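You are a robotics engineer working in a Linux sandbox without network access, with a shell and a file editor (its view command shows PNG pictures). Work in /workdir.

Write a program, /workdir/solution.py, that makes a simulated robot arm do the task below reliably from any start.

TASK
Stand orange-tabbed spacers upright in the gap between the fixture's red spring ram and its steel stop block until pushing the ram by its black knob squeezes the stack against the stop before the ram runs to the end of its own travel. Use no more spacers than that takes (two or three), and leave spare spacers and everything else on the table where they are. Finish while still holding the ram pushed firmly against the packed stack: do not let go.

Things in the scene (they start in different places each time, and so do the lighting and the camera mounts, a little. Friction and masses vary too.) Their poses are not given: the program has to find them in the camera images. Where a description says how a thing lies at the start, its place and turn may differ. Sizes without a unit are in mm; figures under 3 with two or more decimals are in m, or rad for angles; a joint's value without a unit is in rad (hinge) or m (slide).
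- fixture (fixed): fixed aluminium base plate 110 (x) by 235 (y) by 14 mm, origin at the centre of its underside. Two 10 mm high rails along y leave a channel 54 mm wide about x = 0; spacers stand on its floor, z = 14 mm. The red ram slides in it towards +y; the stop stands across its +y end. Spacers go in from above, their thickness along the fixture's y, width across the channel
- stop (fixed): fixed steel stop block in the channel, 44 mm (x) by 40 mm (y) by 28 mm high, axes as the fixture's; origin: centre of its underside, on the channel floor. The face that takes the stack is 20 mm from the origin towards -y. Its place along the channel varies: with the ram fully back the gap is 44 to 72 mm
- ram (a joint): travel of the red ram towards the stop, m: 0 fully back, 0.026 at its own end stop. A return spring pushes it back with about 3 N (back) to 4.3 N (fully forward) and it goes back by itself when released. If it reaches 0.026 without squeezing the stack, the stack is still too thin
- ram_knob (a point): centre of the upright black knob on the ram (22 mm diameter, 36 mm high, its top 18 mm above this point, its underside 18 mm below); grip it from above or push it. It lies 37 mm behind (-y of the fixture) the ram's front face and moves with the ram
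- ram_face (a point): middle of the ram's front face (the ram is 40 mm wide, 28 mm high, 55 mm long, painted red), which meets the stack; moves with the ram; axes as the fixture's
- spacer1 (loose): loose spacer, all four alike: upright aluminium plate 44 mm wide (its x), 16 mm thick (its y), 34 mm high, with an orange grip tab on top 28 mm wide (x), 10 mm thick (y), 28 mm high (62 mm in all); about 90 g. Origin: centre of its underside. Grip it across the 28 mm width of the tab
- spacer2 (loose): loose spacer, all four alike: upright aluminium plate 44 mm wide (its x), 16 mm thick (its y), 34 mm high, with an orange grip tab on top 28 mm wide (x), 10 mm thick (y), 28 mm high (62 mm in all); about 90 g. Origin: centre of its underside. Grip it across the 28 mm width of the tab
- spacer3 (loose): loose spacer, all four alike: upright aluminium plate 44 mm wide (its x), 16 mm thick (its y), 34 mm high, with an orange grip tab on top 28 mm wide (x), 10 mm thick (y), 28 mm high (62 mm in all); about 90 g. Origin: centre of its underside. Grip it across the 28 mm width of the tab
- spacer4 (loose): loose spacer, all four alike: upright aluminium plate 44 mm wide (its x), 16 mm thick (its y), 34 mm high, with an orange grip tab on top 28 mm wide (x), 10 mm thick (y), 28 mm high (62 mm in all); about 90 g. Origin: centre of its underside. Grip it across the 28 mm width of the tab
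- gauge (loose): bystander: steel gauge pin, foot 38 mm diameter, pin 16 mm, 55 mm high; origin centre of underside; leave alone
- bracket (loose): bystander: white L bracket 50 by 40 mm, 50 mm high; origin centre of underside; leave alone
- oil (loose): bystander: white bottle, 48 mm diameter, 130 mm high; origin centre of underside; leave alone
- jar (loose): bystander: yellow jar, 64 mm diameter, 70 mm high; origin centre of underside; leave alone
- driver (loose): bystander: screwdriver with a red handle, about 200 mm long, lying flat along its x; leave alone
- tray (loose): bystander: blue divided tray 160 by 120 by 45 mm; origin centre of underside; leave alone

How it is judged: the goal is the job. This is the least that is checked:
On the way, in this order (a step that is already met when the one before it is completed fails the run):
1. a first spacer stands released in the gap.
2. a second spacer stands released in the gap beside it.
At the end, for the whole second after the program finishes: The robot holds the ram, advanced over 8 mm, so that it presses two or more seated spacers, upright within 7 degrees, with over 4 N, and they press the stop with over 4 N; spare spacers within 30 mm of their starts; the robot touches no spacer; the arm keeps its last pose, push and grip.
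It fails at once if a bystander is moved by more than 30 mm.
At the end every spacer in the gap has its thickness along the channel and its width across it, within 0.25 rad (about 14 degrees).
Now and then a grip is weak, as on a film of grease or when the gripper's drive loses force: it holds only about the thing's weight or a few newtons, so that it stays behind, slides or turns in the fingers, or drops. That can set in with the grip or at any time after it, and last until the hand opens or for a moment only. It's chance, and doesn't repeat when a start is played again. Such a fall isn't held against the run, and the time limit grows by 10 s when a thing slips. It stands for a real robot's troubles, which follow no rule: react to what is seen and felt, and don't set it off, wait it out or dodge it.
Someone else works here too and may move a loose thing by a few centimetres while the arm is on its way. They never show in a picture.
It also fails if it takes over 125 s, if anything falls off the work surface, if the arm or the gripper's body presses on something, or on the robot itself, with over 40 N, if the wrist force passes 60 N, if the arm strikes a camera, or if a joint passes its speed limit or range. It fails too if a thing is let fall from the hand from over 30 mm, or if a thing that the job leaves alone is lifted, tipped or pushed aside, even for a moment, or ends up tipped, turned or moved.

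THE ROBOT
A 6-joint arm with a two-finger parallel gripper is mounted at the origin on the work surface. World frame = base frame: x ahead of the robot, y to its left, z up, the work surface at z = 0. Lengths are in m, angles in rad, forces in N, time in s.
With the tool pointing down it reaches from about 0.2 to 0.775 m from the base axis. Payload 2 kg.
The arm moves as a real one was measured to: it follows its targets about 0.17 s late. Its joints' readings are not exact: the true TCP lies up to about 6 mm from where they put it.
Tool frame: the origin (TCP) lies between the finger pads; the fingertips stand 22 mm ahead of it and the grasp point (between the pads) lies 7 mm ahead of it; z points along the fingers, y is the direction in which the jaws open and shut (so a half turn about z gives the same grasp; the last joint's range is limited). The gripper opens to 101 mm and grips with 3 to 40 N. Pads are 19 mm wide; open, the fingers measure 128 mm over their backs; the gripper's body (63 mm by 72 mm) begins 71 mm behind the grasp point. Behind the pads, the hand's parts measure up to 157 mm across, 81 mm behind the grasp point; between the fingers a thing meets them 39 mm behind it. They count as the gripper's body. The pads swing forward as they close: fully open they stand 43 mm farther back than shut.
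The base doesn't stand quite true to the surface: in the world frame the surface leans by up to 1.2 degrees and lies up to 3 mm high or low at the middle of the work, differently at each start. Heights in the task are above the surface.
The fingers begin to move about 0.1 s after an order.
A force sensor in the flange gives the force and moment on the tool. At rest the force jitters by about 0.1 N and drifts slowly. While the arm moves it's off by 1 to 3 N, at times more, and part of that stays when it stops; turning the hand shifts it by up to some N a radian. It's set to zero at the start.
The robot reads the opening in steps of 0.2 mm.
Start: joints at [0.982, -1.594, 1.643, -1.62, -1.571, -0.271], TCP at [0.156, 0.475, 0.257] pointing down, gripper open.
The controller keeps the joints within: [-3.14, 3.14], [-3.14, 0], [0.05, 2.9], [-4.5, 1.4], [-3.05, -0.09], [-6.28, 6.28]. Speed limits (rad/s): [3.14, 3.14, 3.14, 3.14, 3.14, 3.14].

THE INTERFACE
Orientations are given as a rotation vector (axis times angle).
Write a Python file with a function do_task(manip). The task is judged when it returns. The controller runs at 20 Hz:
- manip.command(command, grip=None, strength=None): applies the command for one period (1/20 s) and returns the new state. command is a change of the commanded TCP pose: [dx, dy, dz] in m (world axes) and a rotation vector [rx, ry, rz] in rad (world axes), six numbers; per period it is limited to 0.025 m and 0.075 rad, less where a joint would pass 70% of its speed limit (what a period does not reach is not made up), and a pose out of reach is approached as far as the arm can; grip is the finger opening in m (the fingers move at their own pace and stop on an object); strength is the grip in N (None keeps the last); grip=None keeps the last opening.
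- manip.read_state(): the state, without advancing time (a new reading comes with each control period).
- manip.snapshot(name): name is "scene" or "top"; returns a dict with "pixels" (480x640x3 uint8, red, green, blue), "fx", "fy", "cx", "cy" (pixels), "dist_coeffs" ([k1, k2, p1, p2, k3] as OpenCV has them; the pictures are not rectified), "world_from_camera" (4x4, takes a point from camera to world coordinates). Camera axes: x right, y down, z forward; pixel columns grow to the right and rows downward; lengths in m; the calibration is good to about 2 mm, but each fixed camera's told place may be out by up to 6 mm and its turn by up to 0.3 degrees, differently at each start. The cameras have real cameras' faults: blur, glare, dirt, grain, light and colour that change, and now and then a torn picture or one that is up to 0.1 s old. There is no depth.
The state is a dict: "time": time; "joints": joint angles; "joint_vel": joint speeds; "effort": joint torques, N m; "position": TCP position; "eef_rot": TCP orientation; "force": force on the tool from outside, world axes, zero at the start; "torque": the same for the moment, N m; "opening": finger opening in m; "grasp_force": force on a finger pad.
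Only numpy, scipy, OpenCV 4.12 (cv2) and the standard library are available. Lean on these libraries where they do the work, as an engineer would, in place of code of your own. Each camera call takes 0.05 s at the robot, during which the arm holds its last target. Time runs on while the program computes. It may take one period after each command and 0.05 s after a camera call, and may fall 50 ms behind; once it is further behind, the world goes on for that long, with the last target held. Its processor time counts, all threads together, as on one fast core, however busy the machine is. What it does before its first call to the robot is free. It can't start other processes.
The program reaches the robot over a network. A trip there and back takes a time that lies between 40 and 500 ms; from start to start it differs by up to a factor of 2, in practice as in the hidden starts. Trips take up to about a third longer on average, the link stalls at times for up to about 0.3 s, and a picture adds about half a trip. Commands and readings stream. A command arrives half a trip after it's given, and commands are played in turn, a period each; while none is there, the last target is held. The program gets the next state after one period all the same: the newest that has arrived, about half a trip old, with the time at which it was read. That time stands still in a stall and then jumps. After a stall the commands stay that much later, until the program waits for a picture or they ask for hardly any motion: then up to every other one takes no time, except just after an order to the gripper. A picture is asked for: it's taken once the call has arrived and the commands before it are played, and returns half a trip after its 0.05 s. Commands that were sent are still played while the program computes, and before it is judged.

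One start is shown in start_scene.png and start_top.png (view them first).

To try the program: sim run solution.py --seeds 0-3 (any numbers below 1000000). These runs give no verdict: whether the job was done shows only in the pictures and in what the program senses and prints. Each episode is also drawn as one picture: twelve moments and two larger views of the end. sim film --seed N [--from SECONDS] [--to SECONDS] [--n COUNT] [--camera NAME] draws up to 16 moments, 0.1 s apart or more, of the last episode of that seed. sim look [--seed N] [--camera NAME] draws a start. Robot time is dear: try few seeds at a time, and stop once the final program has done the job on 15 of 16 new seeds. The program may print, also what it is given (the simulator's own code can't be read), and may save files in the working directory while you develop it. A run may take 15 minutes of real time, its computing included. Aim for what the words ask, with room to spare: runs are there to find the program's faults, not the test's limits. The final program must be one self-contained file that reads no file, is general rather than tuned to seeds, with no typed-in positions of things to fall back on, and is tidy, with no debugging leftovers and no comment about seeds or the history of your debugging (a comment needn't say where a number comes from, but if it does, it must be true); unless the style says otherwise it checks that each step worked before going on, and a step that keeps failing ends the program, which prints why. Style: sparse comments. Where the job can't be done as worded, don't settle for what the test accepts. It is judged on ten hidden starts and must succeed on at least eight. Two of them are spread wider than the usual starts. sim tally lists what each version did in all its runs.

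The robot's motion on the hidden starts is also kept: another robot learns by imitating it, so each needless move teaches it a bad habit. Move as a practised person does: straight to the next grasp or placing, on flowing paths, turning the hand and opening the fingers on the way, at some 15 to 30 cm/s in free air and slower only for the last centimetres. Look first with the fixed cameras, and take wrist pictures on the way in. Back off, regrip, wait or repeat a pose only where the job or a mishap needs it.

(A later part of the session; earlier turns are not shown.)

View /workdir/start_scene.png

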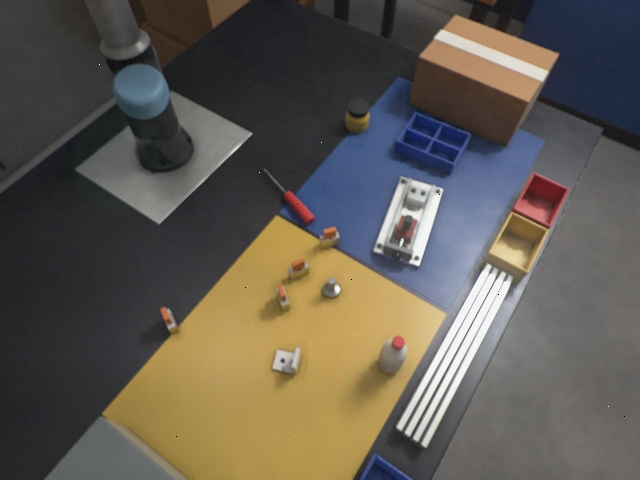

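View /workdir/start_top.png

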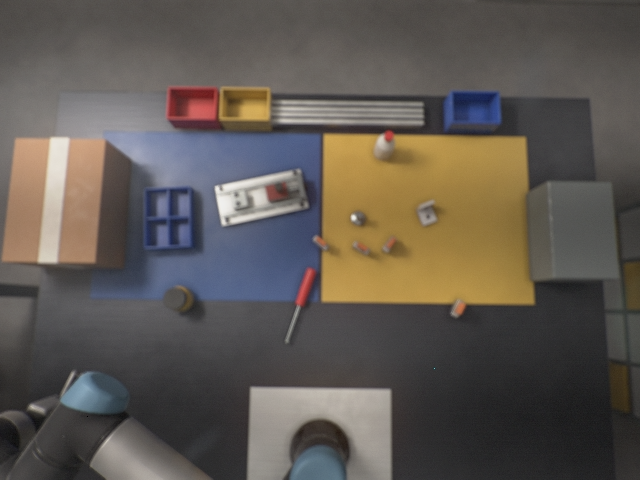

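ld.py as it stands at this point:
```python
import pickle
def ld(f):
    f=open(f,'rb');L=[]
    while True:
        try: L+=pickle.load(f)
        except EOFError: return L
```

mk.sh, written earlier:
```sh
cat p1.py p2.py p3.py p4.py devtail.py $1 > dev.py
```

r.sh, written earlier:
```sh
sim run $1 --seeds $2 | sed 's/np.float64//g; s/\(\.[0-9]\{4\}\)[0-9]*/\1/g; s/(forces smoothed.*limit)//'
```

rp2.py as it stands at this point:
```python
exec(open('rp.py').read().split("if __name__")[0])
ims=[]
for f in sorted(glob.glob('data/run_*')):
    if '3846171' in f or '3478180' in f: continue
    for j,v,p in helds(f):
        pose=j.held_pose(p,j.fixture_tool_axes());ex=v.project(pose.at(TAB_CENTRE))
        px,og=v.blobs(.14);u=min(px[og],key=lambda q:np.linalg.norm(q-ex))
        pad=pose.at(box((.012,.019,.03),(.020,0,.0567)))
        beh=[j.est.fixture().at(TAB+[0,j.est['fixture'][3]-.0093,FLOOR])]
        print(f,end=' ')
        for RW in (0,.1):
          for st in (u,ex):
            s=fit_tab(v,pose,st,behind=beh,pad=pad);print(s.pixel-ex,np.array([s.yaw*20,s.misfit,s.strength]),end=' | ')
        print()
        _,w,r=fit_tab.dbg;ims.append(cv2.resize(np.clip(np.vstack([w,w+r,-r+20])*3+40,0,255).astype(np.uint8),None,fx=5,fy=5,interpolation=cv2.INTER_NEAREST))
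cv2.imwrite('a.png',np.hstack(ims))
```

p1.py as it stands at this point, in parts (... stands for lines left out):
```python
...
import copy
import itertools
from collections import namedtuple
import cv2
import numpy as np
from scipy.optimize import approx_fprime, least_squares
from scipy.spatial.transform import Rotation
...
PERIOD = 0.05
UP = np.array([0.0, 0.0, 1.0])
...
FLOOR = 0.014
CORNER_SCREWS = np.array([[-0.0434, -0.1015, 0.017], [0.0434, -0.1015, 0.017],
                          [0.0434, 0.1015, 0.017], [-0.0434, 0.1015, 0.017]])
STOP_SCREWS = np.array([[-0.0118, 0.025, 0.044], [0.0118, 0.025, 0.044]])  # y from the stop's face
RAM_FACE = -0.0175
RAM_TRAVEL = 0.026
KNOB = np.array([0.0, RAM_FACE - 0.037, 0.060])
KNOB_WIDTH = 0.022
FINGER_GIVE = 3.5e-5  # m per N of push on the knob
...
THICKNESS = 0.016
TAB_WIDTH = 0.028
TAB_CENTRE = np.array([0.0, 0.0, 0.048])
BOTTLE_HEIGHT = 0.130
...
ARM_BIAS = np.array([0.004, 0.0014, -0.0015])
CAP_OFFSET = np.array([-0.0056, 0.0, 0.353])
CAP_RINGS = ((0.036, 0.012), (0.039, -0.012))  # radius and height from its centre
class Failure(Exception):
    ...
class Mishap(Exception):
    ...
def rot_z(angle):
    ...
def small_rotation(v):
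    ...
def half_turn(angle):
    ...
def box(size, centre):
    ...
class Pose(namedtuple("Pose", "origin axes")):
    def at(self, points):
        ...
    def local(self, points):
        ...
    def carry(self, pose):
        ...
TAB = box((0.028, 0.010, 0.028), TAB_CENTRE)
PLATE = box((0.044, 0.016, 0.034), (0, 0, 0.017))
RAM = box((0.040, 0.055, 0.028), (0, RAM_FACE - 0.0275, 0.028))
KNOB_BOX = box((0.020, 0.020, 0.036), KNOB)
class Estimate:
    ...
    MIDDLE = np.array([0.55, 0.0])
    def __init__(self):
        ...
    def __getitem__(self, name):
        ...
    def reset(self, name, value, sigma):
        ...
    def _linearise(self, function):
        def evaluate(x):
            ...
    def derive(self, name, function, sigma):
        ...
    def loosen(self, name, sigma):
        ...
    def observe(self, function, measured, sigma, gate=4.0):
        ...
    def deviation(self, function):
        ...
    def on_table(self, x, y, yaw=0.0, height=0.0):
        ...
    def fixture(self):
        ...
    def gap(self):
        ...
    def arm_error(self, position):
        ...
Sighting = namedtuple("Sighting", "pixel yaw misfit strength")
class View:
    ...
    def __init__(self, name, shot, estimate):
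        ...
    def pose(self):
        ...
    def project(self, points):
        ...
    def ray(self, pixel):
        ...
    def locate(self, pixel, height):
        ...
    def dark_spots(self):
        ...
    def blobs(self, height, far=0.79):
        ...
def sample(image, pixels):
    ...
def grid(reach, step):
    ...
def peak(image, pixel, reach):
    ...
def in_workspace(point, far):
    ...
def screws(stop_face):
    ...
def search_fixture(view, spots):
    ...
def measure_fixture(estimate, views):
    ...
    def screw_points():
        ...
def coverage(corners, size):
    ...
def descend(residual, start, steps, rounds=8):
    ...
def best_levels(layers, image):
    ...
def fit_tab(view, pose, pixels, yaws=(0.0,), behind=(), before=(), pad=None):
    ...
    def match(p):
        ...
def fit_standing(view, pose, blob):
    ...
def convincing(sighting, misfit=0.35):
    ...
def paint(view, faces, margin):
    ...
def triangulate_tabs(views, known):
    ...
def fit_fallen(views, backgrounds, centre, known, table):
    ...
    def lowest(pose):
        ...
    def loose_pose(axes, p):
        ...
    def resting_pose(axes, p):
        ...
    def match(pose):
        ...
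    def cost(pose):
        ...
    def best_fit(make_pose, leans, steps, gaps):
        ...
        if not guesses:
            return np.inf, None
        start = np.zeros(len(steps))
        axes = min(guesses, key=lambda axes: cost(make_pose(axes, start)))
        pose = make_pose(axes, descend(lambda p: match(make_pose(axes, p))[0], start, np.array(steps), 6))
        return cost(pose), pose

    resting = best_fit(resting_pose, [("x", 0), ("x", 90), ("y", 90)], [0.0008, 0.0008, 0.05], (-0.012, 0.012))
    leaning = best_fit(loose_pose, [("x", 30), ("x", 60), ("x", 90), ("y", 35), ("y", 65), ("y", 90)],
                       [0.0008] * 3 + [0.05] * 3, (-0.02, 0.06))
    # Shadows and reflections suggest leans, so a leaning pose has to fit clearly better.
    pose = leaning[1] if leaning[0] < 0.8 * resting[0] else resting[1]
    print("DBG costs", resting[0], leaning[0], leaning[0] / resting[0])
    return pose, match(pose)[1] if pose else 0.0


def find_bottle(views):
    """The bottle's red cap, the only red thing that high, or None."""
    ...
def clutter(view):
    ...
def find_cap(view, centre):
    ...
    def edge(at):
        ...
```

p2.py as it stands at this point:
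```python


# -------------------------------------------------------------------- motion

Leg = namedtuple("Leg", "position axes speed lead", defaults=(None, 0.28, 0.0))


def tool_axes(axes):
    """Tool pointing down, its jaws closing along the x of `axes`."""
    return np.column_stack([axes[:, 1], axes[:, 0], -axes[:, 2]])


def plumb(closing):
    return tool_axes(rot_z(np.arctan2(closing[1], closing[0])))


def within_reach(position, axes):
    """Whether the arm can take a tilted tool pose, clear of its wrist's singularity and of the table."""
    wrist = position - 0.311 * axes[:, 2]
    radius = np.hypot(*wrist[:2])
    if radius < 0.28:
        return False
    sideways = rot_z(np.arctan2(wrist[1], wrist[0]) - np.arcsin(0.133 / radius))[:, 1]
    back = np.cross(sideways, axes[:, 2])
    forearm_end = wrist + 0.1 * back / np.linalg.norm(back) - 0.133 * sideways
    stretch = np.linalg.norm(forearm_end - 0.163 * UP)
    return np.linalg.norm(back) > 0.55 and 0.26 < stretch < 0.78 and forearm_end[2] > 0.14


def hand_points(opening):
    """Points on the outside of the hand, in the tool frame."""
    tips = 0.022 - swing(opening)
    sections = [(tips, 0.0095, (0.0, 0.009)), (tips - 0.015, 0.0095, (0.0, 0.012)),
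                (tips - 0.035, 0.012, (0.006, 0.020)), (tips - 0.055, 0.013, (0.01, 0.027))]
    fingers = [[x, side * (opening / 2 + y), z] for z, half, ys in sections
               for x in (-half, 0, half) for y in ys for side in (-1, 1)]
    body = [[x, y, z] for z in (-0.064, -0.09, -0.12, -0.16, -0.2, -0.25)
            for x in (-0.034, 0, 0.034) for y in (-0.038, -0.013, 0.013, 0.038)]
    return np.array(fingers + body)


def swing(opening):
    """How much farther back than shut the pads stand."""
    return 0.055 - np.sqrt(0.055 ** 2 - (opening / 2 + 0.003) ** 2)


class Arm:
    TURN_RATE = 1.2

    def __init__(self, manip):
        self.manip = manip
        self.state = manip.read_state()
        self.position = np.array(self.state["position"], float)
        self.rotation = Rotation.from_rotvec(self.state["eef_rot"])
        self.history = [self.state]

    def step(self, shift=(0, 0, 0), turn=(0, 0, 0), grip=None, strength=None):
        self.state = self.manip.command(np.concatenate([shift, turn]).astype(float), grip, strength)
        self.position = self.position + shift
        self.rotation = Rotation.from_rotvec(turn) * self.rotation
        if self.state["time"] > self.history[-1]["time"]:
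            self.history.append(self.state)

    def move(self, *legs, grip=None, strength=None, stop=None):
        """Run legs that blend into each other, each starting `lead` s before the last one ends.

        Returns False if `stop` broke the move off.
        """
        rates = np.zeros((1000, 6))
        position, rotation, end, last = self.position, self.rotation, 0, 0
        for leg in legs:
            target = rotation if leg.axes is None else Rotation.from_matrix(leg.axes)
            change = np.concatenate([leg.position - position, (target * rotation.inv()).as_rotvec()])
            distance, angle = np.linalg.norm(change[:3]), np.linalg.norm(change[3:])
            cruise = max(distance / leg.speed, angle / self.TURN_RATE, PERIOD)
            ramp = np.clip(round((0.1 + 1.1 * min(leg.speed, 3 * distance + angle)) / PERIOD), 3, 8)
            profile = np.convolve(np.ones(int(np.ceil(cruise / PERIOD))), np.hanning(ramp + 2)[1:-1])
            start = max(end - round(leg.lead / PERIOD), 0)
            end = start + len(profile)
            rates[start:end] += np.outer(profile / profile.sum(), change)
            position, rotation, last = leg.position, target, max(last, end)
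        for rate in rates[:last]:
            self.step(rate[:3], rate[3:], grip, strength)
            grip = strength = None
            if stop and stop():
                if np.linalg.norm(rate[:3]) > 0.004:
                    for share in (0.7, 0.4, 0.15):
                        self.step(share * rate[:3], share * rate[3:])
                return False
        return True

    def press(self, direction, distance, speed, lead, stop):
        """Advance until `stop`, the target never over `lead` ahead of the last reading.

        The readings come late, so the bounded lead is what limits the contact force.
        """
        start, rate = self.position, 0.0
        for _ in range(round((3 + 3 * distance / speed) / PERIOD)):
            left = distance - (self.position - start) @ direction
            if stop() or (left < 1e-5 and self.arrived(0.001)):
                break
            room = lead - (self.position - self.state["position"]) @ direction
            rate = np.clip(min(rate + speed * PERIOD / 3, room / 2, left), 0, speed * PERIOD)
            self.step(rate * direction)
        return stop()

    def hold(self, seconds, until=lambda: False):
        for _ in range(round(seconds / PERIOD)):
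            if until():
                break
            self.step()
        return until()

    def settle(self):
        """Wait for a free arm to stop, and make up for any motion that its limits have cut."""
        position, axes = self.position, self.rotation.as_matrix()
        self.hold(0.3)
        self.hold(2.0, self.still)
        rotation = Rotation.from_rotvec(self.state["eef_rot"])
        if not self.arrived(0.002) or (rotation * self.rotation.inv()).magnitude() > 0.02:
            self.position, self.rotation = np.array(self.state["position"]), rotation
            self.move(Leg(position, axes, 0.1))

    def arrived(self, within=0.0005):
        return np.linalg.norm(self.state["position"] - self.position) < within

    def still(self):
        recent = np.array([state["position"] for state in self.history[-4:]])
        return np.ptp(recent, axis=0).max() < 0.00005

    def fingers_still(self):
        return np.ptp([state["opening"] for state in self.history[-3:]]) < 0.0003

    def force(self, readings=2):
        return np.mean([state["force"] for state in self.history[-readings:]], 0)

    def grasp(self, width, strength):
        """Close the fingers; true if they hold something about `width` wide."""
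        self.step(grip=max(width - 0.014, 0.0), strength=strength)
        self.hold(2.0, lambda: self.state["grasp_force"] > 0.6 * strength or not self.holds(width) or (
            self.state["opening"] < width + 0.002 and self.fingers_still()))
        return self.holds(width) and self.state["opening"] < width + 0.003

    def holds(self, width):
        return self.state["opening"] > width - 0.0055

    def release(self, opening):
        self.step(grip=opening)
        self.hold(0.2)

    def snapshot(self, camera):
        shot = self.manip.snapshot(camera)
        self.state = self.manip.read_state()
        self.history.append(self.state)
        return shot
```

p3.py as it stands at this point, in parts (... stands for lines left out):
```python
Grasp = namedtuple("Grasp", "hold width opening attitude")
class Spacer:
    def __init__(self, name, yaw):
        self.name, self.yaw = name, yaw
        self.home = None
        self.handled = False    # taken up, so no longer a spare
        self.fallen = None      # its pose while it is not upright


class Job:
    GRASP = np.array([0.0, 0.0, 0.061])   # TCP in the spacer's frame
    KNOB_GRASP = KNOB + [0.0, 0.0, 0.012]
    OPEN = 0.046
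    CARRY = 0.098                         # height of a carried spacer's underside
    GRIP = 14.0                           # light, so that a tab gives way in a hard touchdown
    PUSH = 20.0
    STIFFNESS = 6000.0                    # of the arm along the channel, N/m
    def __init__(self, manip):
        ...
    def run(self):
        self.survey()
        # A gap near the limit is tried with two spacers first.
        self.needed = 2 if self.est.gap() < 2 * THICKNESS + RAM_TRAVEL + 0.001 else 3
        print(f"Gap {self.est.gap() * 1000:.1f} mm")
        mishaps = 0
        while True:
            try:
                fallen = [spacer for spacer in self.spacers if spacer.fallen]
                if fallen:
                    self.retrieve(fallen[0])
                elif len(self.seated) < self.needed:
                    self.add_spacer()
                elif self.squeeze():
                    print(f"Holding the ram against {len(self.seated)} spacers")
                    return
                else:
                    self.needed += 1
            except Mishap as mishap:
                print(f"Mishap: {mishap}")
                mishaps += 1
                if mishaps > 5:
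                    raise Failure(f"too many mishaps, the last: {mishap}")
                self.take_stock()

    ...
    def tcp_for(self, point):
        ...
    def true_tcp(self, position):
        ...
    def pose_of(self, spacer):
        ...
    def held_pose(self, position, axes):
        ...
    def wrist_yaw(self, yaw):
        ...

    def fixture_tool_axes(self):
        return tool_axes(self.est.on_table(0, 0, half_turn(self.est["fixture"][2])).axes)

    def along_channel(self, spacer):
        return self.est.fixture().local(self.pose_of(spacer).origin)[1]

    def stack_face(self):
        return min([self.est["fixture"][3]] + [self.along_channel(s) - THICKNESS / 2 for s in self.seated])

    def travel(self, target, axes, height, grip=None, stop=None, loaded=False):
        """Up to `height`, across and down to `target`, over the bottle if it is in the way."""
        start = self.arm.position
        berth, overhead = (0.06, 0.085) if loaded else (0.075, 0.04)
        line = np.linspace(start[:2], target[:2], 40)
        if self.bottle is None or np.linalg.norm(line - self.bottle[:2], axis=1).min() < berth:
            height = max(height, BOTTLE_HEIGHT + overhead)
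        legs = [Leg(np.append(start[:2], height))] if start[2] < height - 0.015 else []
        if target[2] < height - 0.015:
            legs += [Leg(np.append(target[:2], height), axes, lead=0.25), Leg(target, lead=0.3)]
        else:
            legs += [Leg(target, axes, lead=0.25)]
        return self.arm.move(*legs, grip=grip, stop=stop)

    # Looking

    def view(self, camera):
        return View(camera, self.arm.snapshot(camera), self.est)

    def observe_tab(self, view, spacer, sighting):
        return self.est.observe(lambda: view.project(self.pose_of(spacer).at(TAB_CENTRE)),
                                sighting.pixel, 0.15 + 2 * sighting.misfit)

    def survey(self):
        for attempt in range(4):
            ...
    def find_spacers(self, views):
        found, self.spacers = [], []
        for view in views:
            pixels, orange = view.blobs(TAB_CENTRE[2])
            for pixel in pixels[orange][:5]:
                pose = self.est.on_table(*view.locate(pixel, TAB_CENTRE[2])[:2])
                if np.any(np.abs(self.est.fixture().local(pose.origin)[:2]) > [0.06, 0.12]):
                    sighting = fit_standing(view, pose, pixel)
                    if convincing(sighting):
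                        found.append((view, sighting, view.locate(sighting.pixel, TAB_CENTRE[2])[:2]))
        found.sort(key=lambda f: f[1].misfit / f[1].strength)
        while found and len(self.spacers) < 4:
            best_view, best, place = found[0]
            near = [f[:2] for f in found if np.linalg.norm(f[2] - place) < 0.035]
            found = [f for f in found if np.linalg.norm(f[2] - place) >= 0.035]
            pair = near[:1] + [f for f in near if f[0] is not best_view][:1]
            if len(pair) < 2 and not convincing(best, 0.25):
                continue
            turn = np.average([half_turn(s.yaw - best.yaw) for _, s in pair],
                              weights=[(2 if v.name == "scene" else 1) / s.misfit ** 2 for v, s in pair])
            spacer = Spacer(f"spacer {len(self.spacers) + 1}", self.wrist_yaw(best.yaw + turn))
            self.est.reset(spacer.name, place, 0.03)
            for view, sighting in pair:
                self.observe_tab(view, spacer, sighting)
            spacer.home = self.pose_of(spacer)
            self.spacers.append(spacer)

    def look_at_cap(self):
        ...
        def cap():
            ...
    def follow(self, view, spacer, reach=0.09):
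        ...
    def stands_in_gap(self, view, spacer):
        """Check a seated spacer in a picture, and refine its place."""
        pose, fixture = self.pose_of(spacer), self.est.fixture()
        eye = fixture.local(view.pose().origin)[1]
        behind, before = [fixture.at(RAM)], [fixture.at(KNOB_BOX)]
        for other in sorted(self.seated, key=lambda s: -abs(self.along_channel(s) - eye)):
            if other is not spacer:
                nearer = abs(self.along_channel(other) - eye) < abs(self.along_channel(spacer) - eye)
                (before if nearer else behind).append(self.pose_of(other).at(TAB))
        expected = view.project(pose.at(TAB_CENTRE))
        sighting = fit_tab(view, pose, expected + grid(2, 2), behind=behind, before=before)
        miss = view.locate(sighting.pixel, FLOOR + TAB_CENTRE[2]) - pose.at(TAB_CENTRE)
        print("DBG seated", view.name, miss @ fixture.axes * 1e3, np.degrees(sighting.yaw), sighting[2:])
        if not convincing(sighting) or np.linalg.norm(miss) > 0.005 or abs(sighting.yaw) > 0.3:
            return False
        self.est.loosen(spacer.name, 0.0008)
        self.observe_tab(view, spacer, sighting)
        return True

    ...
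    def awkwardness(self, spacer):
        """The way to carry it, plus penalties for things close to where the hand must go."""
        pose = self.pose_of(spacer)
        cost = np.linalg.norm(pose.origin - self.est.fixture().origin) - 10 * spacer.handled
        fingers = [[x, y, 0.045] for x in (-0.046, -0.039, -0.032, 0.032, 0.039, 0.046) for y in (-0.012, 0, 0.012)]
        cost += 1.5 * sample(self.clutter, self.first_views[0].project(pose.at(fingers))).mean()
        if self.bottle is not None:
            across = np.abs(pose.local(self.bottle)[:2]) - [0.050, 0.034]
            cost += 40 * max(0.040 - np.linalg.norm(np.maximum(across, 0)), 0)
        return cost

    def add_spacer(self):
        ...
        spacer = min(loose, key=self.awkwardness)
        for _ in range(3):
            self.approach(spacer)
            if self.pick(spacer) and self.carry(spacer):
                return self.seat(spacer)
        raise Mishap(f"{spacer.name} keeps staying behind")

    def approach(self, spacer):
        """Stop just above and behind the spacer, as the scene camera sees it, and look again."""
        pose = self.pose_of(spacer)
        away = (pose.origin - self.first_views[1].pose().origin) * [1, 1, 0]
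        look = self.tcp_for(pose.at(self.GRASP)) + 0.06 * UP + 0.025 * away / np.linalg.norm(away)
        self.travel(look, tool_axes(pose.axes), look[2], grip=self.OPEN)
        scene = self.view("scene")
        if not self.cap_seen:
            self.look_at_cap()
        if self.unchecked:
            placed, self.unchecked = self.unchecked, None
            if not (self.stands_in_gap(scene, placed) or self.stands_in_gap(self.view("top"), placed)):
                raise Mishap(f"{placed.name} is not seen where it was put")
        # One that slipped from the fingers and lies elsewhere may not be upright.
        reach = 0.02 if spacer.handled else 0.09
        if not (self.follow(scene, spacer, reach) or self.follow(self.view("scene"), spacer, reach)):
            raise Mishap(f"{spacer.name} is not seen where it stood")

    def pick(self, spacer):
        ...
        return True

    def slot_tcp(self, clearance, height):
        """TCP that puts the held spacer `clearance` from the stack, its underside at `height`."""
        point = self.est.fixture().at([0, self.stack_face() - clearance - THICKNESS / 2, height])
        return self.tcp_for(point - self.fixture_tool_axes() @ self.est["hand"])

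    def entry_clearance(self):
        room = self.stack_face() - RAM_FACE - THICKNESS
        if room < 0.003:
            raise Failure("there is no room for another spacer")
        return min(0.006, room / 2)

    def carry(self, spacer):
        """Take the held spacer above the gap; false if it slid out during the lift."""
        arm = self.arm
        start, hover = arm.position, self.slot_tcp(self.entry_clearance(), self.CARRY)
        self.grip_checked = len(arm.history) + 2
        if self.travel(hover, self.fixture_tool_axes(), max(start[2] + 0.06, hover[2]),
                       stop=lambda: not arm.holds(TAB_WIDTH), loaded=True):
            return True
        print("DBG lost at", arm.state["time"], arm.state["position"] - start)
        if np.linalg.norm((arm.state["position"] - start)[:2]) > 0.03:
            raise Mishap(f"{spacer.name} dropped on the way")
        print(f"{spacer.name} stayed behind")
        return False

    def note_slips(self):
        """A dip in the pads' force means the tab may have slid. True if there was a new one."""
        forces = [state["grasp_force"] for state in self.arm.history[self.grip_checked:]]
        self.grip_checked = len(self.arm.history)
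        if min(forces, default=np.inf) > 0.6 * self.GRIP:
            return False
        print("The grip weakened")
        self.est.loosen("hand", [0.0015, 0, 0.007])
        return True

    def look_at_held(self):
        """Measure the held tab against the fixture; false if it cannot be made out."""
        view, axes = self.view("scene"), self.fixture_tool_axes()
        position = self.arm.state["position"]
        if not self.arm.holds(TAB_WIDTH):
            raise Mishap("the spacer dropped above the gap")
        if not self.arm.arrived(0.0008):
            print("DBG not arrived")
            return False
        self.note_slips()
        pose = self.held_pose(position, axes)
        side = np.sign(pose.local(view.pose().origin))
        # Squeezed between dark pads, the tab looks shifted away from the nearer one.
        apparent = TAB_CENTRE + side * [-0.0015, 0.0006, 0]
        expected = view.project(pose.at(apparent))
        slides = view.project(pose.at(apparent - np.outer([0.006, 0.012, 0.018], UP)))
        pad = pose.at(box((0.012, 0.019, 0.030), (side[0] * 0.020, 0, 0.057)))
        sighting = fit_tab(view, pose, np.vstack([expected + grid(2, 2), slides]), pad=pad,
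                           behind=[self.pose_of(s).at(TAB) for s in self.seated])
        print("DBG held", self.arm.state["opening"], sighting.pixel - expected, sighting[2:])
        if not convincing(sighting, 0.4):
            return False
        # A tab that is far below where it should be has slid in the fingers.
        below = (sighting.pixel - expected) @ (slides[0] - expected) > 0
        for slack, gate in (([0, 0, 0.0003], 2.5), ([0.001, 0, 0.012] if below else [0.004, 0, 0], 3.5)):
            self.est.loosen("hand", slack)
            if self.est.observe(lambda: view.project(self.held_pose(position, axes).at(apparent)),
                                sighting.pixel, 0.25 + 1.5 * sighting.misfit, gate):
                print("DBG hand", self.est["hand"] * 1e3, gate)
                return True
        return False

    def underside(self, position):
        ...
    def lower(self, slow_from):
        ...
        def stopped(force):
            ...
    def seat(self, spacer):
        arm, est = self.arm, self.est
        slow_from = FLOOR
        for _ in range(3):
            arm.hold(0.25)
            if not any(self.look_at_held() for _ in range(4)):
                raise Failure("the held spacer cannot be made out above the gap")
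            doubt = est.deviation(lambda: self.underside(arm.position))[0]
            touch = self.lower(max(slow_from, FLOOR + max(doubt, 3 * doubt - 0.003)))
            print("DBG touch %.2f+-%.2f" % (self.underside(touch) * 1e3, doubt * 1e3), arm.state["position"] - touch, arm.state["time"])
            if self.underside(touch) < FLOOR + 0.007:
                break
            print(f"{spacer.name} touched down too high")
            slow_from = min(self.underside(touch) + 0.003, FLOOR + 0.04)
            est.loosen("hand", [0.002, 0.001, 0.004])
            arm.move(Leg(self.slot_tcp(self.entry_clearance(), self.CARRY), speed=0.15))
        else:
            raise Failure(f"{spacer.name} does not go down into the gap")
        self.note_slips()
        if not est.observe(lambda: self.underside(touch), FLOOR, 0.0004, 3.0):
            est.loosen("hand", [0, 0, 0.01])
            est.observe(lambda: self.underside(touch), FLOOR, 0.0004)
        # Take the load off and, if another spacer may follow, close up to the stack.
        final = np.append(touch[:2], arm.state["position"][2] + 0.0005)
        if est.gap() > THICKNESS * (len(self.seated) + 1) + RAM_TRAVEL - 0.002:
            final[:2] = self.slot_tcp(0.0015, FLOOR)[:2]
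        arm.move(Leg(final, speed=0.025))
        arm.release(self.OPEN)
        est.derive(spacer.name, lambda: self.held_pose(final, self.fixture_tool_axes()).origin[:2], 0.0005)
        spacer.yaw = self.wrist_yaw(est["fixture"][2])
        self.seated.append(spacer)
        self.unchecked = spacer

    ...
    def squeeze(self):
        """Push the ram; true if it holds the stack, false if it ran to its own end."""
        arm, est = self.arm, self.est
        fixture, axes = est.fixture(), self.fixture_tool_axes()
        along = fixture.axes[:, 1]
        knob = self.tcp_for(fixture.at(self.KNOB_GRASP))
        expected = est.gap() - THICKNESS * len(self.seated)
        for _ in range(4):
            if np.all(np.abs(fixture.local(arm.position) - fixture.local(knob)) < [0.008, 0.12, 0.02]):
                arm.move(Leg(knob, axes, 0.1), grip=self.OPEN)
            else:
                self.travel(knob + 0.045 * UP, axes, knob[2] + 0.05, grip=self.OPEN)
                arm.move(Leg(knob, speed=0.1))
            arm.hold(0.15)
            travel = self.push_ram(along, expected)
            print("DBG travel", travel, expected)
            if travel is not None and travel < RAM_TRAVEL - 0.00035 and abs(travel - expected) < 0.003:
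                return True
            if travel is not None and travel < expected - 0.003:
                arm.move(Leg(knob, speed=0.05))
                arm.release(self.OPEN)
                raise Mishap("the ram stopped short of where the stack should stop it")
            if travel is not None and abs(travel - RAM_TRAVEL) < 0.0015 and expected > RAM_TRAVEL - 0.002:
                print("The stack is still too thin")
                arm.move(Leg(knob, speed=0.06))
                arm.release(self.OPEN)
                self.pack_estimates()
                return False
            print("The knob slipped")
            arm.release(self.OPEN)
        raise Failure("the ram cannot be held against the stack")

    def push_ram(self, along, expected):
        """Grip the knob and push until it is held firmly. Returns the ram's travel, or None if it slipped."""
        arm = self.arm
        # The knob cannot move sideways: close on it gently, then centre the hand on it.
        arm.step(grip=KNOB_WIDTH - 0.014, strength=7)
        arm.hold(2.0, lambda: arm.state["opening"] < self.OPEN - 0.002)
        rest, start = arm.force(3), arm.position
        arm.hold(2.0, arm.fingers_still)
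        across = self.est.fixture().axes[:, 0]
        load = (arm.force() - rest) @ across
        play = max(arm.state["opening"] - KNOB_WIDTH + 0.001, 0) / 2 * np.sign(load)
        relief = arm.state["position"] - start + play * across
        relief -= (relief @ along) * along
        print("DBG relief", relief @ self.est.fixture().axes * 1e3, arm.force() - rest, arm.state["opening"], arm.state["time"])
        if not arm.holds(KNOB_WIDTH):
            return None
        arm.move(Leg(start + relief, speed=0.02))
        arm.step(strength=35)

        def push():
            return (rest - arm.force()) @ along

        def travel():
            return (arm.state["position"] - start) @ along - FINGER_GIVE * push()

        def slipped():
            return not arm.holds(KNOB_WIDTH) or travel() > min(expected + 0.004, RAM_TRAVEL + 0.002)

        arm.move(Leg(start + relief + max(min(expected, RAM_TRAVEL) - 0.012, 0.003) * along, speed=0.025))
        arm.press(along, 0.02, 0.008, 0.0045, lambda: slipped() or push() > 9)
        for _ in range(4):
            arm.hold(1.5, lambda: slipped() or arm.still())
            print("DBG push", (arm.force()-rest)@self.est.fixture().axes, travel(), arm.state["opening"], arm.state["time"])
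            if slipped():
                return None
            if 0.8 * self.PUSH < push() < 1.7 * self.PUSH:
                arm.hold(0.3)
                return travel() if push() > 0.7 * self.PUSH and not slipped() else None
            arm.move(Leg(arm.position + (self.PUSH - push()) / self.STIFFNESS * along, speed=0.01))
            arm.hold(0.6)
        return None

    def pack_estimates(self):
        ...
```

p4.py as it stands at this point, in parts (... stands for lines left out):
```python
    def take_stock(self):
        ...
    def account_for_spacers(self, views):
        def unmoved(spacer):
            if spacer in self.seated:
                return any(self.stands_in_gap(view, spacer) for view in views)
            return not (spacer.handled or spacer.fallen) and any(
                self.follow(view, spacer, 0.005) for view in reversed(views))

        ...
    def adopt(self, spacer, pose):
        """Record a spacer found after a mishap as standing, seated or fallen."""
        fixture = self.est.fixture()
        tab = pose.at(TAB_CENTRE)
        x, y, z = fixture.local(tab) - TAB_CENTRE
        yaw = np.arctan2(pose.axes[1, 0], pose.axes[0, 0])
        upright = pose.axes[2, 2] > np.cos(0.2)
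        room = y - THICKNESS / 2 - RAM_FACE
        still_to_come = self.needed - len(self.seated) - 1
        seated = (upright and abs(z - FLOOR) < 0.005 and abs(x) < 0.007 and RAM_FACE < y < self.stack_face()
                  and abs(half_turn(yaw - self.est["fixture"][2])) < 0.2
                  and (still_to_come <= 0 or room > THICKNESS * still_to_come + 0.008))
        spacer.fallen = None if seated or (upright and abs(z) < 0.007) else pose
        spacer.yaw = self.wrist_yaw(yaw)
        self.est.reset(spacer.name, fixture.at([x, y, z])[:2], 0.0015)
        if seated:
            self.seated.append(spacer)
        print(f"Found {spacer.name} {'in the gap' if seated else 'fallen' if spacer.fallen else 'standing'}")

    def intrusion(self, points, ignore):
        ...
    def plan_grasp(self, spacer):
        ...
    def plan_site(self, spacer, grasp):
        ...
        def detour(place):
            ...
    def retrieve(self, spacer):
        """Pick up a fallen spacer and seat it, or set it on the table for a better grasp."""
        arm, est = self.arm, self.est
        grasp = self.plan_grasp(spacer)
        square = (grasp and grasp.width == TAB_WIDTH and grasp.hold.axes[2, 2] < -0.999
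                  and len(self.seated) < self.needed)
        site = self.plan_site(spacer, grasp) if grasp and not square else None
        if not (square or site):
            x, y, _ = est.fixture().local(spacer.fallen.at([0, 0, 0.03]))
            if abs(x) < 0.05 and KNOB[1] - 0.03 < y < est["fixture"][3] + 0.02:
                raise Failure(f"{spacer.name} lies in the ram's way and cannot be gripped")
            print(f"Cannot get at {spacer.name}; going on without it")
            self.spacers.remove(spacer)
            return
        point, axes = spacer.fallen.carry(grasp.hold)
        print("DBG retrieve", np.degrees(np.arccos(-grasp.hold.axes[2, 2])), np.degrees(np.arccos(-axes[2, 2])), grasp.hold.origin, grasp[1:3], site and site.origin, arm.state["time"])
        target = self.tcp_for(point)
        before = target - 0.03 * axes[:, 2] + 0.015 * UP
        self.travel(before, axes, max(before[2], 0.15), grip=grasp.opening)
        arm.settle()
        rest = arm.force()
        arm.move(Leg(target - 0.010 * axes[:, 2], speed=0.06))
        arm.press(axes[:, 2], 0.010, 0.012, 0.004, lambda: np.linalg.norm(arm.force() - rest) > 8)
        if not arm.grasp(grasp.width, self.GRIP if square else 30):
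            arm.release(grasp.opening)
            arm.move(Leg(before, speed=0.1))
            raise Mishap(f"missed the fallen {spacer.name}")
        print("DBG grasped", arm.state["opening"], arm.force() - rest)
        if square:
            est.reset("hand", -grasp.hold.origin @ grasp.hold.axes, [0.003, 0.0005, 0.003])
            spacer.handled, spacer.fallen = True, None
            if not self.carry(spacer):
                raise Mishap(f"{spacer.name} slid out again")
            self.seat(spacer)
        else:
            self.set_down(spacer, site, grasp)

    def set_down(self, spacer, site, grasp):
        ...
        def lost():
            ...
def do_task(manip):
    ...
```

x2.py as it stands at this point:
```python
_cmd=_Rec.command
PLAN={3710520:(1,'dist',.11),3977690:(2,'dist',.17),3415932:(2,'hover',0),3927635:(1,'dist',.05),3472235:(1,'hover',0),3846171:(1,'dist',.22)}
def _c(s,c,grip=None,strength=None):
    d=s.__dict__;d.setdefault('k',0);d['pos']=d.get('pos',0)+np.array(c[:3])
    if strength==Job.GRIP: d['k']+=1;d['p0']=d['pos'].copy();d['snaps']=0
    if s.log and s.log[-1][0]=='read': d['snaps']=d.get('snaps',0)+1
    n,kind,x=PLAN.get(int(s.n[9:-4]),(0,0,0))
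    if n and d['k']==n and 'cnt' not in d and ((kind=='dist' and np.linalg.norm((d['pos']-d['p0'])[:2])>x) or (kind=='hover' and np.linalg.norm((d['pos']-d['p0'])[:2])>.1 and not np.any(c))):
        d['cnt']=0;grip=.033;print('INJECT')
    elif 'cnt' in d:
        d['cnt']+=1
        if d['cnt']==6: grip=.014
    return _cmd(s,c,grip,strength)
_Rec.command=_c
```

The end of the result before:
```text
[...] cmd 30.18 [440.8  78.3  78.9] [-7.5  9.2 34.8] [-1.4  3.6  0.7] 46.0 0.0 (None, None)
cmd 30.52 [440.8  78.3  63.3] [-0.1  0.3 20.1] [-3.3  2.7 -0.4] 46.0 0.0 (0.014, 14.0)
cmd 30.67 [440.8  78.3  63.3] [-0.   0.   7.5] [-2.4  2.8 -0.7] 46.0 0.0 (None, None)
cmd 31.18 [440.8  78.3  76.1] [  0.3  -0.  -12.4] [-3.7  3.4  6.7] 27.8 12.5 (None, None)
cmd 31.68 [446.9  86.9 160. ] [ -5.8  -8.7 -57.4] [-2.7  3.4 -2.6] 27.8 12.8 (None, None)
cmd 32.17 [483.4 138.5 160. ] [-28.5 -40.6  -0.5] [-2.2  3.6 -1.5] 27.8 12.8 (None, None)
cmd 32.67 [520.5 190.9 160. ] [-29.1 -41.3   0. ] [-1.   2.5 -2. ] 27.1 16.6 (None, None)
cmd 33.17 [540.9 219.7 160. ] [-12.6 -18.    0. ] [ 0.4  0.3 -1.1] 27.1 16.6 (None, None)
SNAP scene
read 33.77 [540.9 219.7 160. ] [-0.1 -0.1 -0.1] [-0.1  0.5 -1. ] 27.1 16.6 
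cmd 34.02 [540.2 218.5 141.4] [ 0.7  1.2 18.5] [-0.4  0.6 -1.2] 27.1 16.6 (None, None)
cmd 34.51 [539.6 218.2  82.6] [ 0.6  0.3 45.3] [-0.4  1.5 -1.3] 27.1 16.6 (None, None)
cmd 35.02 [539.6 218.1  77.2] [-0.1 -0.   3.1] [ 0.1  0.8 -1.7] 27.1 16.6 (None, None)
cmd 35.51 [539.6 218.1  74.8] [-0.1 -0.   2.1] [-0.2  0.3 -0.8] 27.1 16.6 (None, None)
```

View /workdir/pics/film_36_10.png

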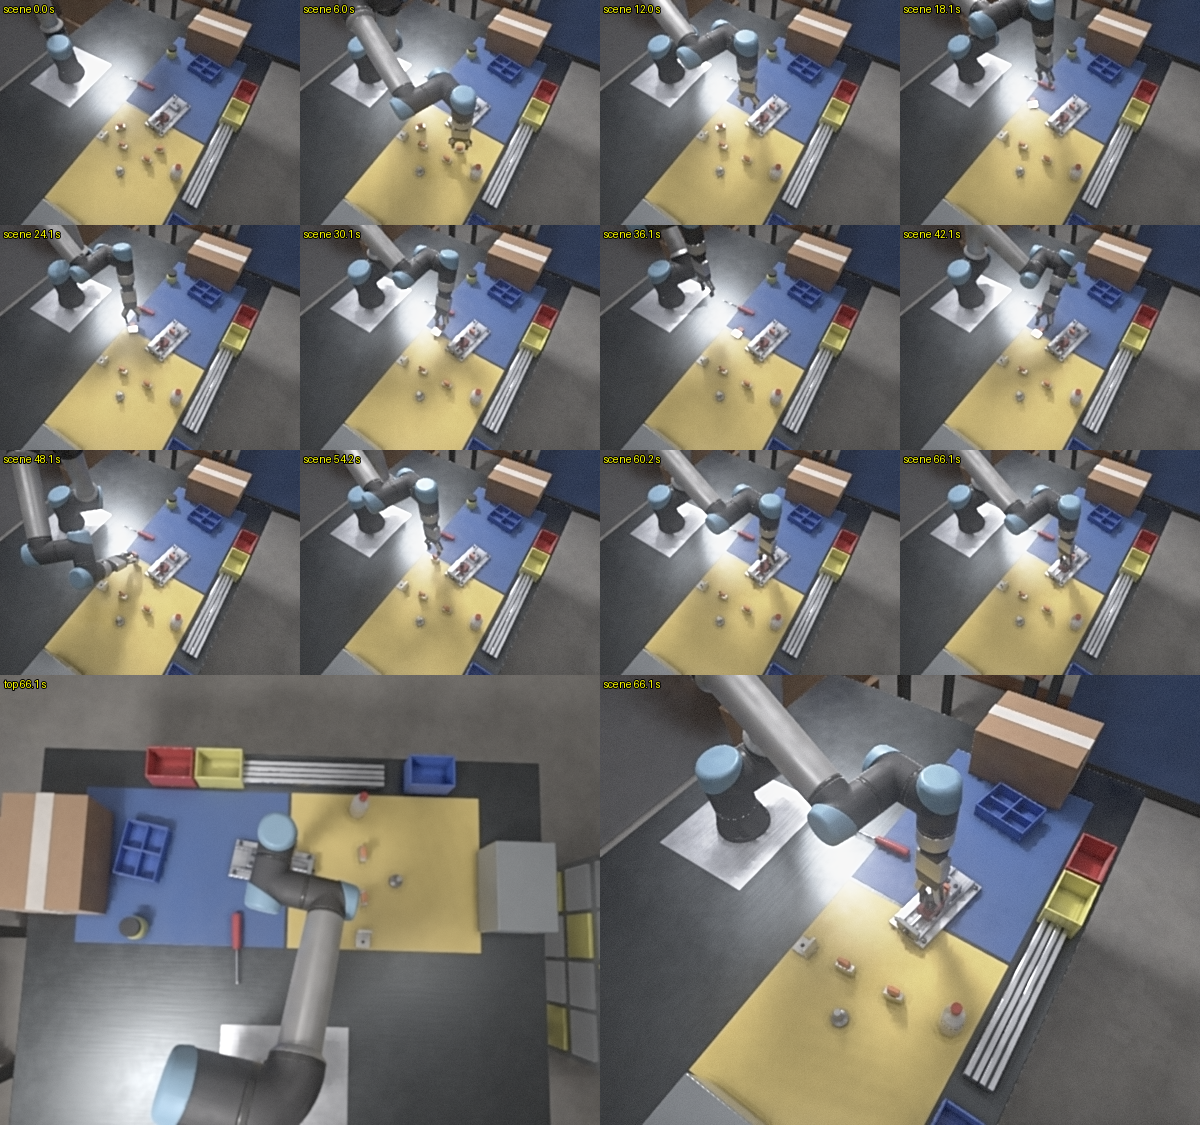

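```bash
cd /workdir; cat > tear.py <<'E'
from ld import ld
import glob,pickle,cv2,numpy as np
n=0
sets=[[(c,p) for c,p,_ in pickle.load(open(f,'rb'))] for f in glob.glob('data/st_*')]+[[(a,r) for k,a,r in ld(f) if k=='snap'] for f in glob.glob('data/run_*')]
for si,S in enumerate(sets):
    for cam,sl in (('top',np.s_[520:640]),('scene',np.s_[470:630])):
        I=[cv2.GaussianBlur(p['pixels'].astype(np.float32).mean(2),(0,0),1.5) for c,p in S if c==cam]
        for k,im in enumerate(I[1:]):
            n+=1;sh=[]
            for r in range(100,440,20):
                a=np.diff(I[0][r:r+20,sl],axis=1);b=np.diff(im[r:r+20,sl],axis=1);c=cv2.matchTemplate(b,a[:,20:-20].copy(),cv2.TM_CCOEFF_NORMED)[0];sh.append(int(c.argmax()-20) if c.max()>.8 else 0)
            if np.abs(sh).max()>1: print(si,cam,k,sh)
print(n)
E
python3 tear.py
python3 - <<'E'
s=open('p1.py').read()
s=s.replace("[0.0008, 0.0008, 0.05], (-0.012, 0.012))","[0.0008, 0.0008, 0.05], (-0.012, 0.02))").replace("leaning[0] < 0.8 * resting[0]","leaning[0] < 0.75 * resting[0]")
open('p1.py','w').write(s)
s=open('p2.py').read()
s=s.replace('''    def snapshot(self, camera):''','''    def hides(self, point, eye):
        """Whether the arm's links are in the line of sight from `eye` to `point`."""
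        base, shoulder, elbow = self.state["joints"][:3]
        out, side, _ = rot_z(base).T
        joints = [0.163 * UP + 0.425 * (np.cos(shoulder) * out - np.sin(shoulder) * UP)]
        joints.append(joints[0] + 0.392 * (np.cos(shoulder + elbow) * out - np.sin(shoulder + elbow) * UP))
        tcp = self.state["position"]
        joints += [joints[1] + 0.133 * side, tcp + 0.33 * UP, tcp + 0.03 * UP]
        links = np.vstack([np.linspace(a, b, 12) for a, b in zip(joints, joints[1:])])
        line = (eye - point) / np.linalg.norm(eye - point)
        return np.linalg.norm(np.cross(links - point, line), axis=1).min() < 0.068

    def snapshot(self, camera):''')
s=s.replace('''    def release(self''','''    def weakest_grip(self, since):
        return min((state["grasp_force"] for state in self.history[since:]), default=np.inf)

    def release(self''')
open('p2.py','w').write(s)

s=open('p3.py').read()
s=s.replace('''        self.handled = False ''','''        self.hidden = False     # out of the scene camera's sight
        self.handled = False ''')
s=s.replace('''                elif len(self.seated) < self.needed:''','''                elif len(self.seated) < self.needed and self.room() > 0.005:''')
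s=s.replace("                    self.needed += 1","                    self.needed = max(self.needed, len(self.seated) + 1)")
a=s.index("    def stack_face");b=s.index("    def travel(")
s=s[:a]+'''    def stack_face(self):
        """Where along the channel the free gap ends."""
        face = self.est["fixture"][3]
        for y in sorted(map(self.along_channel, self.seated), reverse=True):
            face = min(face - THICKNESS, y - THICKNESS / 2)
        return face

    def room(self):
        """The play that one more spacer would have."""
        return self.stack_face() - RAM_FACE - THICKNESS

'''+s[b:]
a=s.index("    def entry_clearance");b=s.index("    def carry(")
s=s[:a]+'''    def entry_clearance(self):
        return min(0.006, self.room() / 2)

'''+s[b:]
s=s.replace("def observe_tab(self, view, spacer, sighting):","def observe_tab(self, view, spacer, sighting, noise=1.0):").replace("sighting.pixel, 0.15 + 2 * sighting.misfit)","sighting.pixel, noise * (0.15 + 2 * sighting.misfit))")
s=s.replace('''        self.est.loosen(spacer.name, 0.0008)
        self.observe_tab(view, spacer, sighting)''','''        self.est.loosen(spacer.name, 0.0008)
        self.observe_tab(view, spacer, sighting, noise=1.4)''')
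s=s.replace('''            spacer.home = self.pose_of(spacer)
''','''            spacer.home = self.pose_of(spacer)
            spacer.hidden = all(view.name != "scene" for view, _ in pair)
''')
s=s.replace("- 10 * spacer.handled","- 10 * spacer.handled + 0.4 * spacer.hidden")
a=s.index("    def approach(");b=s.index("    def pick(")
s=s[:a]+'''    def lookout(self, spacer, extra):
        """A TCP above the spacer, just far enough behind it for the scene camera to see its tab."""
        pose = self.pose_of(spacer)
        away = pose.origin - self.first_views[1].pose().origin
        distance = np.linalg.norm(away[:2])
        slant = distance / -away[2]
        offset = max(0.02, 0.05 - 0.04 * slant, 0.068 - 0.085 * slant) + extra
        return self.tcp_for(pose.at(self.GRASP)) + 0.06 * UP + offset * np.append(away[:2] / distance, 0)

    def approach(self, spacer):
        """Stop short of the spacer and look again, as it may have been moved meanwhile."""
        # One that slipped from the fingers and is now farther off may not be upright.
        reach, extra = 0.02 if spacer.handled else 0.09, 0.0
        for _ in range(4):
            before = self.pose_of(spacer)
            lookout = self.lookout(spacer, extra)
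            self.travel(lookout, tool_axes(before.axes), lookout[2], grip=self.OPEN)
            scene = self.view("scene")
            if not self.cap_seen:
                self.look_at_cap()
            if self.unchecked:
                self.check_seated(scene)
            before = self.pose_of(spacer)
            if self.follow(scene, spacer, reach):
                if np.linalg.norm(self.pose_of(spacer).origin - before.origin) < 0.006:
                    return
            elif spacer.hidden:
                return
            elif extra:
                break
            else:
                extra = 0.04
        raise Mishap(f"{spacer.name} is not seen where it stood")

    def check_seated(self, scene):
        """See that the last spacer stands in the gap, unless the arm hides it from both cameras."""
        spacer, self.unchecked = self.unchecked, None
        tab = self.pose_of(spacer).at(TAB_CENTRE)
        top_hidden, scene_hidden = (self.arm.hides(tab, view.pose().origin) for view in self.first_views)
        print("DBG hidden", top_hidden, scene_hidden)
        if not scene_hidden and self.stands_in_gap(scene, spacer):
            return
        if top_hidden and scene_hidden:
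            return
        if not self.stands_in_gap(self.view("scene" if top_hidden else "top"), spacer):
            raise Mishap(f"{spacer.name} is not seen where it was put")

'''+s[b:]
s=s.replace('''        forces = [state["grasp_force"] for state in self.arm.history[self.grip_checked:]]
        self.grip_checked = len(self.arm.history)
        if min(forces, default=np.inf) > 0.6 * self.GRIP:
            return False
        print("The grip weakened")
        self.est.loosen("hand", [0.0015, 0, 0.007])
        return True
''','''        if self.arm.weakest_grip(self.grip_checked) < 0.6 * self.GRIP:
            print("The grip weakened")
            self.est.loosen("hand", [0.0015, 0, 0.007])
        self.grip_checked = len(self.arm.history)
''').replace(" True if there was a new one.","")
s=s.replace('''            if not any(self.look_at_held() for _ in range(4)):
                raise Failure("the held spacer cannot be made out above the gap")
''','''            if not any(self.look_at_held() for _ in range(3)):
                print("The held tab cannot be made out; going in by feel")
                slow_from = FLOOR + 0.038
''')
s=s.replace('''        if not self.arm.holds(TAB_WIDTH):
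            raise Mishap("the spacer dropped above the gap")''','''        if not self.arm.holds(TAB_WIDTH) or self.arm.state["opening"] > TAB_WIDTH + 0.004:
            raise Mishap("the spacer dropped above the gap")''')
a=s.index('            print("DBG travel"');b=s.index('            print("The knob slipped")')
s=s[:a]+'''            print("DBG travel", travel, expected)
            if travel is not None:
                at_end = travel > RAM_TRAVEL - 0.00035
                if not at_end and abs(travel - expected) < 0.003:
                    return True
                if not at_end and travel < min(expected, RAM_TRAVEL) - 0.003:
                    arm.move(Leg(knob, speed=0.06))
                    raise Mishap("the ram stopped short of where the stack should stop it")
                if expected > RAM_TRAVEL - 0.002 and abs(travel - RAM_TRAVEL) < 0.003:
                    print("The stack is still too thin")
                    arm.move(Leg(knob, speed=0.06))
                    arm.release(self.OPEN)
                    self.pack_estimates()
                    return False
'''+s[b:]
s=s.replace('''        arm.step(strength=35)
''','''        arm.step(strength=35)
''').replace('''        arm.press(along, 0.02, 0.008''','''        mark = len(arm.history) + 8
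        arm.press(along, 0.02, 0.008''')
s=s.replace('''            return not arm.holds(KNOB_WIDTH) or travel() > min(expected + 0.004, RAM_TRAVEL + 0.002)
''','''            # Near the ram's end even a small slip would be mistaken for a thin stack.
            doubtful = expected > RAM_TRAVEL - 0.003 and arm.weakest_grip(mark) < 12
            return doubtful or not arm.holds(KNOB_WIDTH) or travel() > min(expected + 0.004, RAM_TRAVEL + 0.002)
''')
s=s.replace("arm.move(Leg(start + relief + max(min(expected, RAM_TRAVEL) - 0.012, 0.003) * along, speed=0.025))\n        mark = len(arm.history) + 8\n","mark = len(arm.history) + 16\n        arm.move(Leg(start + relief + max(min(expected, RAM_TRAVEL) - 0.009, 0.003) * along, speed=0.025))\n")
open('p3.py','w').write(s)

s=open('p4.py').read()
s=s.replace('''            return not (spacer.handled or spacer.fallen) and any(
                self.follow(view, spacer, 0.005) for view in reversed(views))
''','''            if spacer.handled or spacer.fallen:
                return False
            in_top, in_scene = (self.follow(view, spacer, 0.005) for view in views)
            spacer.hidden = in_top and not in_scene
            return in_top or in_scene
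''')
a=s.index("        room = y - THICK");b=s.index("        spacer.fallen = None if seated")
s=s[:a]+'''        seated = (upright and abs(z - FLOOR) < 0.005 and abs(x) < 0.007 and RAM_FACE < y < self.est["fixture"][3]
                  and abs(half_turn(yaw - self.est["fixture"][2])) < 0.2)
'''+s[b:]
s=s.replace("and len(self.seated) < self.needed)","and len(self.seated) < self.needed and self.room() > 0.005)")
open('p4.py','w').write(s)
s=open('x2.py').read()
s=s.replace("d['cnt']=0;grip=.033;print('INJECT')","d['cnt']=0;grip=.033;print('INJECT')").replace("d['cnt']==6","d['cnt']==4")
s=s.replace("    return _cmd(","    if strength==35 and 'wk' not in d and n: d['wk']=1;strength=3;print('WEAK KNOB')\n    return _cmd(")
open('x2.py','w').write(s)
E
sh mk.sh x2.py; sh r.sh dev.py 8,11,15 | grep -v "DBG cost \|DBG cap\|DBG hand"
```

```text
157
seed 8: ran (33.49 s, 1.39 s of it while the program computed)
  peaks : {'wrist_N': 29.0, 'joint_speed': 0.35}; upsets: ['spacer1 was moved 16 mm at 15.7 s']
  printed:
    data/run_3846171.pkl
    Gap 55.0 mm
    DBG look 0.8 mm 0.5 deg ((0.2276), (55.2074))
    INJECT
    Mishap: the spacer dropped above the gap
    DBG look 1.8 mm 0.8 deg ((0.0930), (44.2049))
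    DBG look 1.7 mm -5.3 deg ((0.1414), (66.7684))
    DBG look 0.9 mm 0.8 deg ((0.0963), (50.9208))
    DBG look 2.3 mm 0.0 deg ((0.1659), (60.5152))
    DBG look 2.8 mm -1.8 deg ((0.2218), (50.6574))
    DBG look 0.5 mm 2.6 deg ((0.2770), (62.3794))
    DBG costs 4227843.4289 4477719.2956 1.0591
    DBG fallen [499.4414 164.5519  54.1722] Pose(origin=array([0.497 , 0.1629, 0.0123]), axes=array([[ 0.9969, -0.0781,  0.0093],
           [ 0.0781,  0.9969,  0.002 ],
           [-0.0094, -0.0013,  1.    ]])) 46.2222
    Found spacer 1 in the gap
    DBG look 2.2 mm -1.4 deg ((0.1639), (62.1991))
    DBG held 0.0273 [1.3474 0.127 ] ((0.1756), (87.6921))
    DBG touch 14.41+-1.76 [ 0.0001 -0.     -0.0001] 22.9667
    DBG relief [ 0.0233 -0.      0.0829] [-0.2199  0.6289  1.8844] 0.0207 25.0667
    WEAK KNOB
    DBG push [ 0.1381 -5.0737 -0.9353] 0.0101 0.0209 26.2583
    DBG travel None 0.0230
    The knob slipped
    DBG relief [ 0.0242 -0.      0.0829] [-0.6805  0.1753  1.7633] 0.0207 27.65
    DBG push [ -1.986  -29.4067   0.7291] 0.0229 0.0197 31.5667
    DBG travel 0.0229 0.0230
    Holding the ram against 2 spacers
    end time 31.85
seed 11: ran (33.02 s, 1.31 s of it while the program computed)
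  peaks : {'wrist_N': 29.93, 'joint_speed': 0.35}
  printed:
    data/run_3415932.pkl
    Gap 48.5 mm
    DBG look 0.4 mm 0.3 deg ((0.0497), (54.2854))
    DBG held 0.0273 [-1.2259 -1.8802] ((0.0931), (42.7320))
    DBG touch 12.57+-1.51 [0. 0. 0.] 10.25
    DBG hidden False True
    DBG seated top [ 0.932  -0.171  -0.0021] -2.3422 ((0.1277), (32.4521))
    DBG look 0.5 mm -1.3 deg ((0.0851), (51.0403))
    INJECT
    Mishap: the spacer dropped above the gap
    DBG seated top [ 5.8113 -8.3151 -0.0021] -69.6555 ((0.4005), (47.9987))
    DBG seated scene [-4.0554  0.546  -0.0021] -13.2605 ((0.2409), (61.2750))
    DBG look 1.6 mm 2.2 deg ((0.2539), (50.5221))
    DBG look 0.1 mm -0.2 deg ((0.0955), (43.3083))
    DBG look 5.9 mm 14.6 deg ((0.3307), (21.9139))
    DBG look 0.5 mm -0.5 deg ((0.0993), (46.3974))
    DBG costs 5858411.5333 5524010.1488 0.9429
    DBG fallen [495.313    7.8677  61.2514] Pose(origin=array([0.4941, 0.0098, 0.0119]), axes=array([[ 0.9997, -0.0242,  0.0003],
           [ 0.0242,  0.9997,  0.0059],
           [-0.0005, -0.0059,  1.    ]])) 53.3699
    Found spacer 2 in the gap
    DBG relief [0.4432 0.     0.2662] [3.6565 0.3634 0.7547] 0.0204 23.6417
    WEAK KNOB
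    DBG push [ 0.3695 -7.0844 -0.1708] 0.0207 0.0209 26.7
    DBG travel None 0.0164
    The knob slipped
    DBG relief [ 0.4375 -0.      0.2261] [3.758  0.7887 0.2534] 0.0204 28.15
    DBG push [  2.6483 -29.1276  -6.5233] 0.0162 0.0195 31.2
    DBG travel 0.0162 0.0164
    Holding the ram against 2 spacers
    end time 31.5
seed 15: ran (35.11 s, 1.01 s of it while the program computed)
  peaks : {'wrist_N': 34.12, 'joint_speed': 0.47}
  printed:
    data/run_3472235.pkl
    Gap 47.6 mm
    DBG look 0.2 mm 1.4 deg ((0.0617), (66.3787))
    INJECT
    Mishap: the spacer dropped above the gap
    DBG look 0.8 mm -1.2 deg ((0.1334), (57.9922))
    DBG look 0.4 mm -0.2 deg ((0.0649), (66.3335))
    DBG look 1.3 mm -2.9 deg ((0.1744), (58.4076))
    DBG look 0.1 mm -0.1 deg ((0.0628), (58.5968))
    DBG look 2.1 mm -9.3 deg ((0.2072), (45.4701))
    DBG look 2.1 mm 9.4 deg ((0.0637), (55.7676))
    DBG costs 4329497.8425 4336871.0169 1.0017
    DBG fallen [502.5814 144.8339  66.8997] Pose(origin=array([0.5042, 0.1441, 0.015 ]), axes=array([[ 0.969 ,  0.2469,  0.0056],
           [-0.2469,  0.969 , -0.0176],
           [-0.0098,  0.0156,  1.    ]])) 64.2723
    Found spacer 1 in the gap
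    DBG look 0.2 mm 0.3 deg ((0.0622), (55.1358))
    DBG held 0.0273 [-0.8954  0.7921] ((0.2978), (59.4100))
    DBG touch 12.35+-1.55 [0. 0. 0.] 22.325
    DBG relief [ 1.2399 -0.      0.5498] [11.7077 -1.2897 -2.973 ] 0.0207 24.4667
    WEAK KNOB
    DBG push [ 2.7184 -5.8063  0.1218] 0.0199 0.0209 27.9833
    DBG travel None 0.0156
    The knob slipped
    DBG relief [ 1.2375 -0.      0.5458] [11.9291 -0.7166 -3.656 ] 0.0207 29.5833
    DBG push [ -3.1488 -31.6103  10.287 ] 0.0160 0.0195 33.175
    DBG travel 0.0160 0.0156
    Holding the ram against 2 spacers
    end time 33.4833
seed 8 drawn, picture: /workdir/pics/film_39_8.png
seed 11 drawn, picture: /workdir/pics/film_39_11.png
seed 15 drawn, picture: /workdir/pics/film_39_15.png
3 run
```

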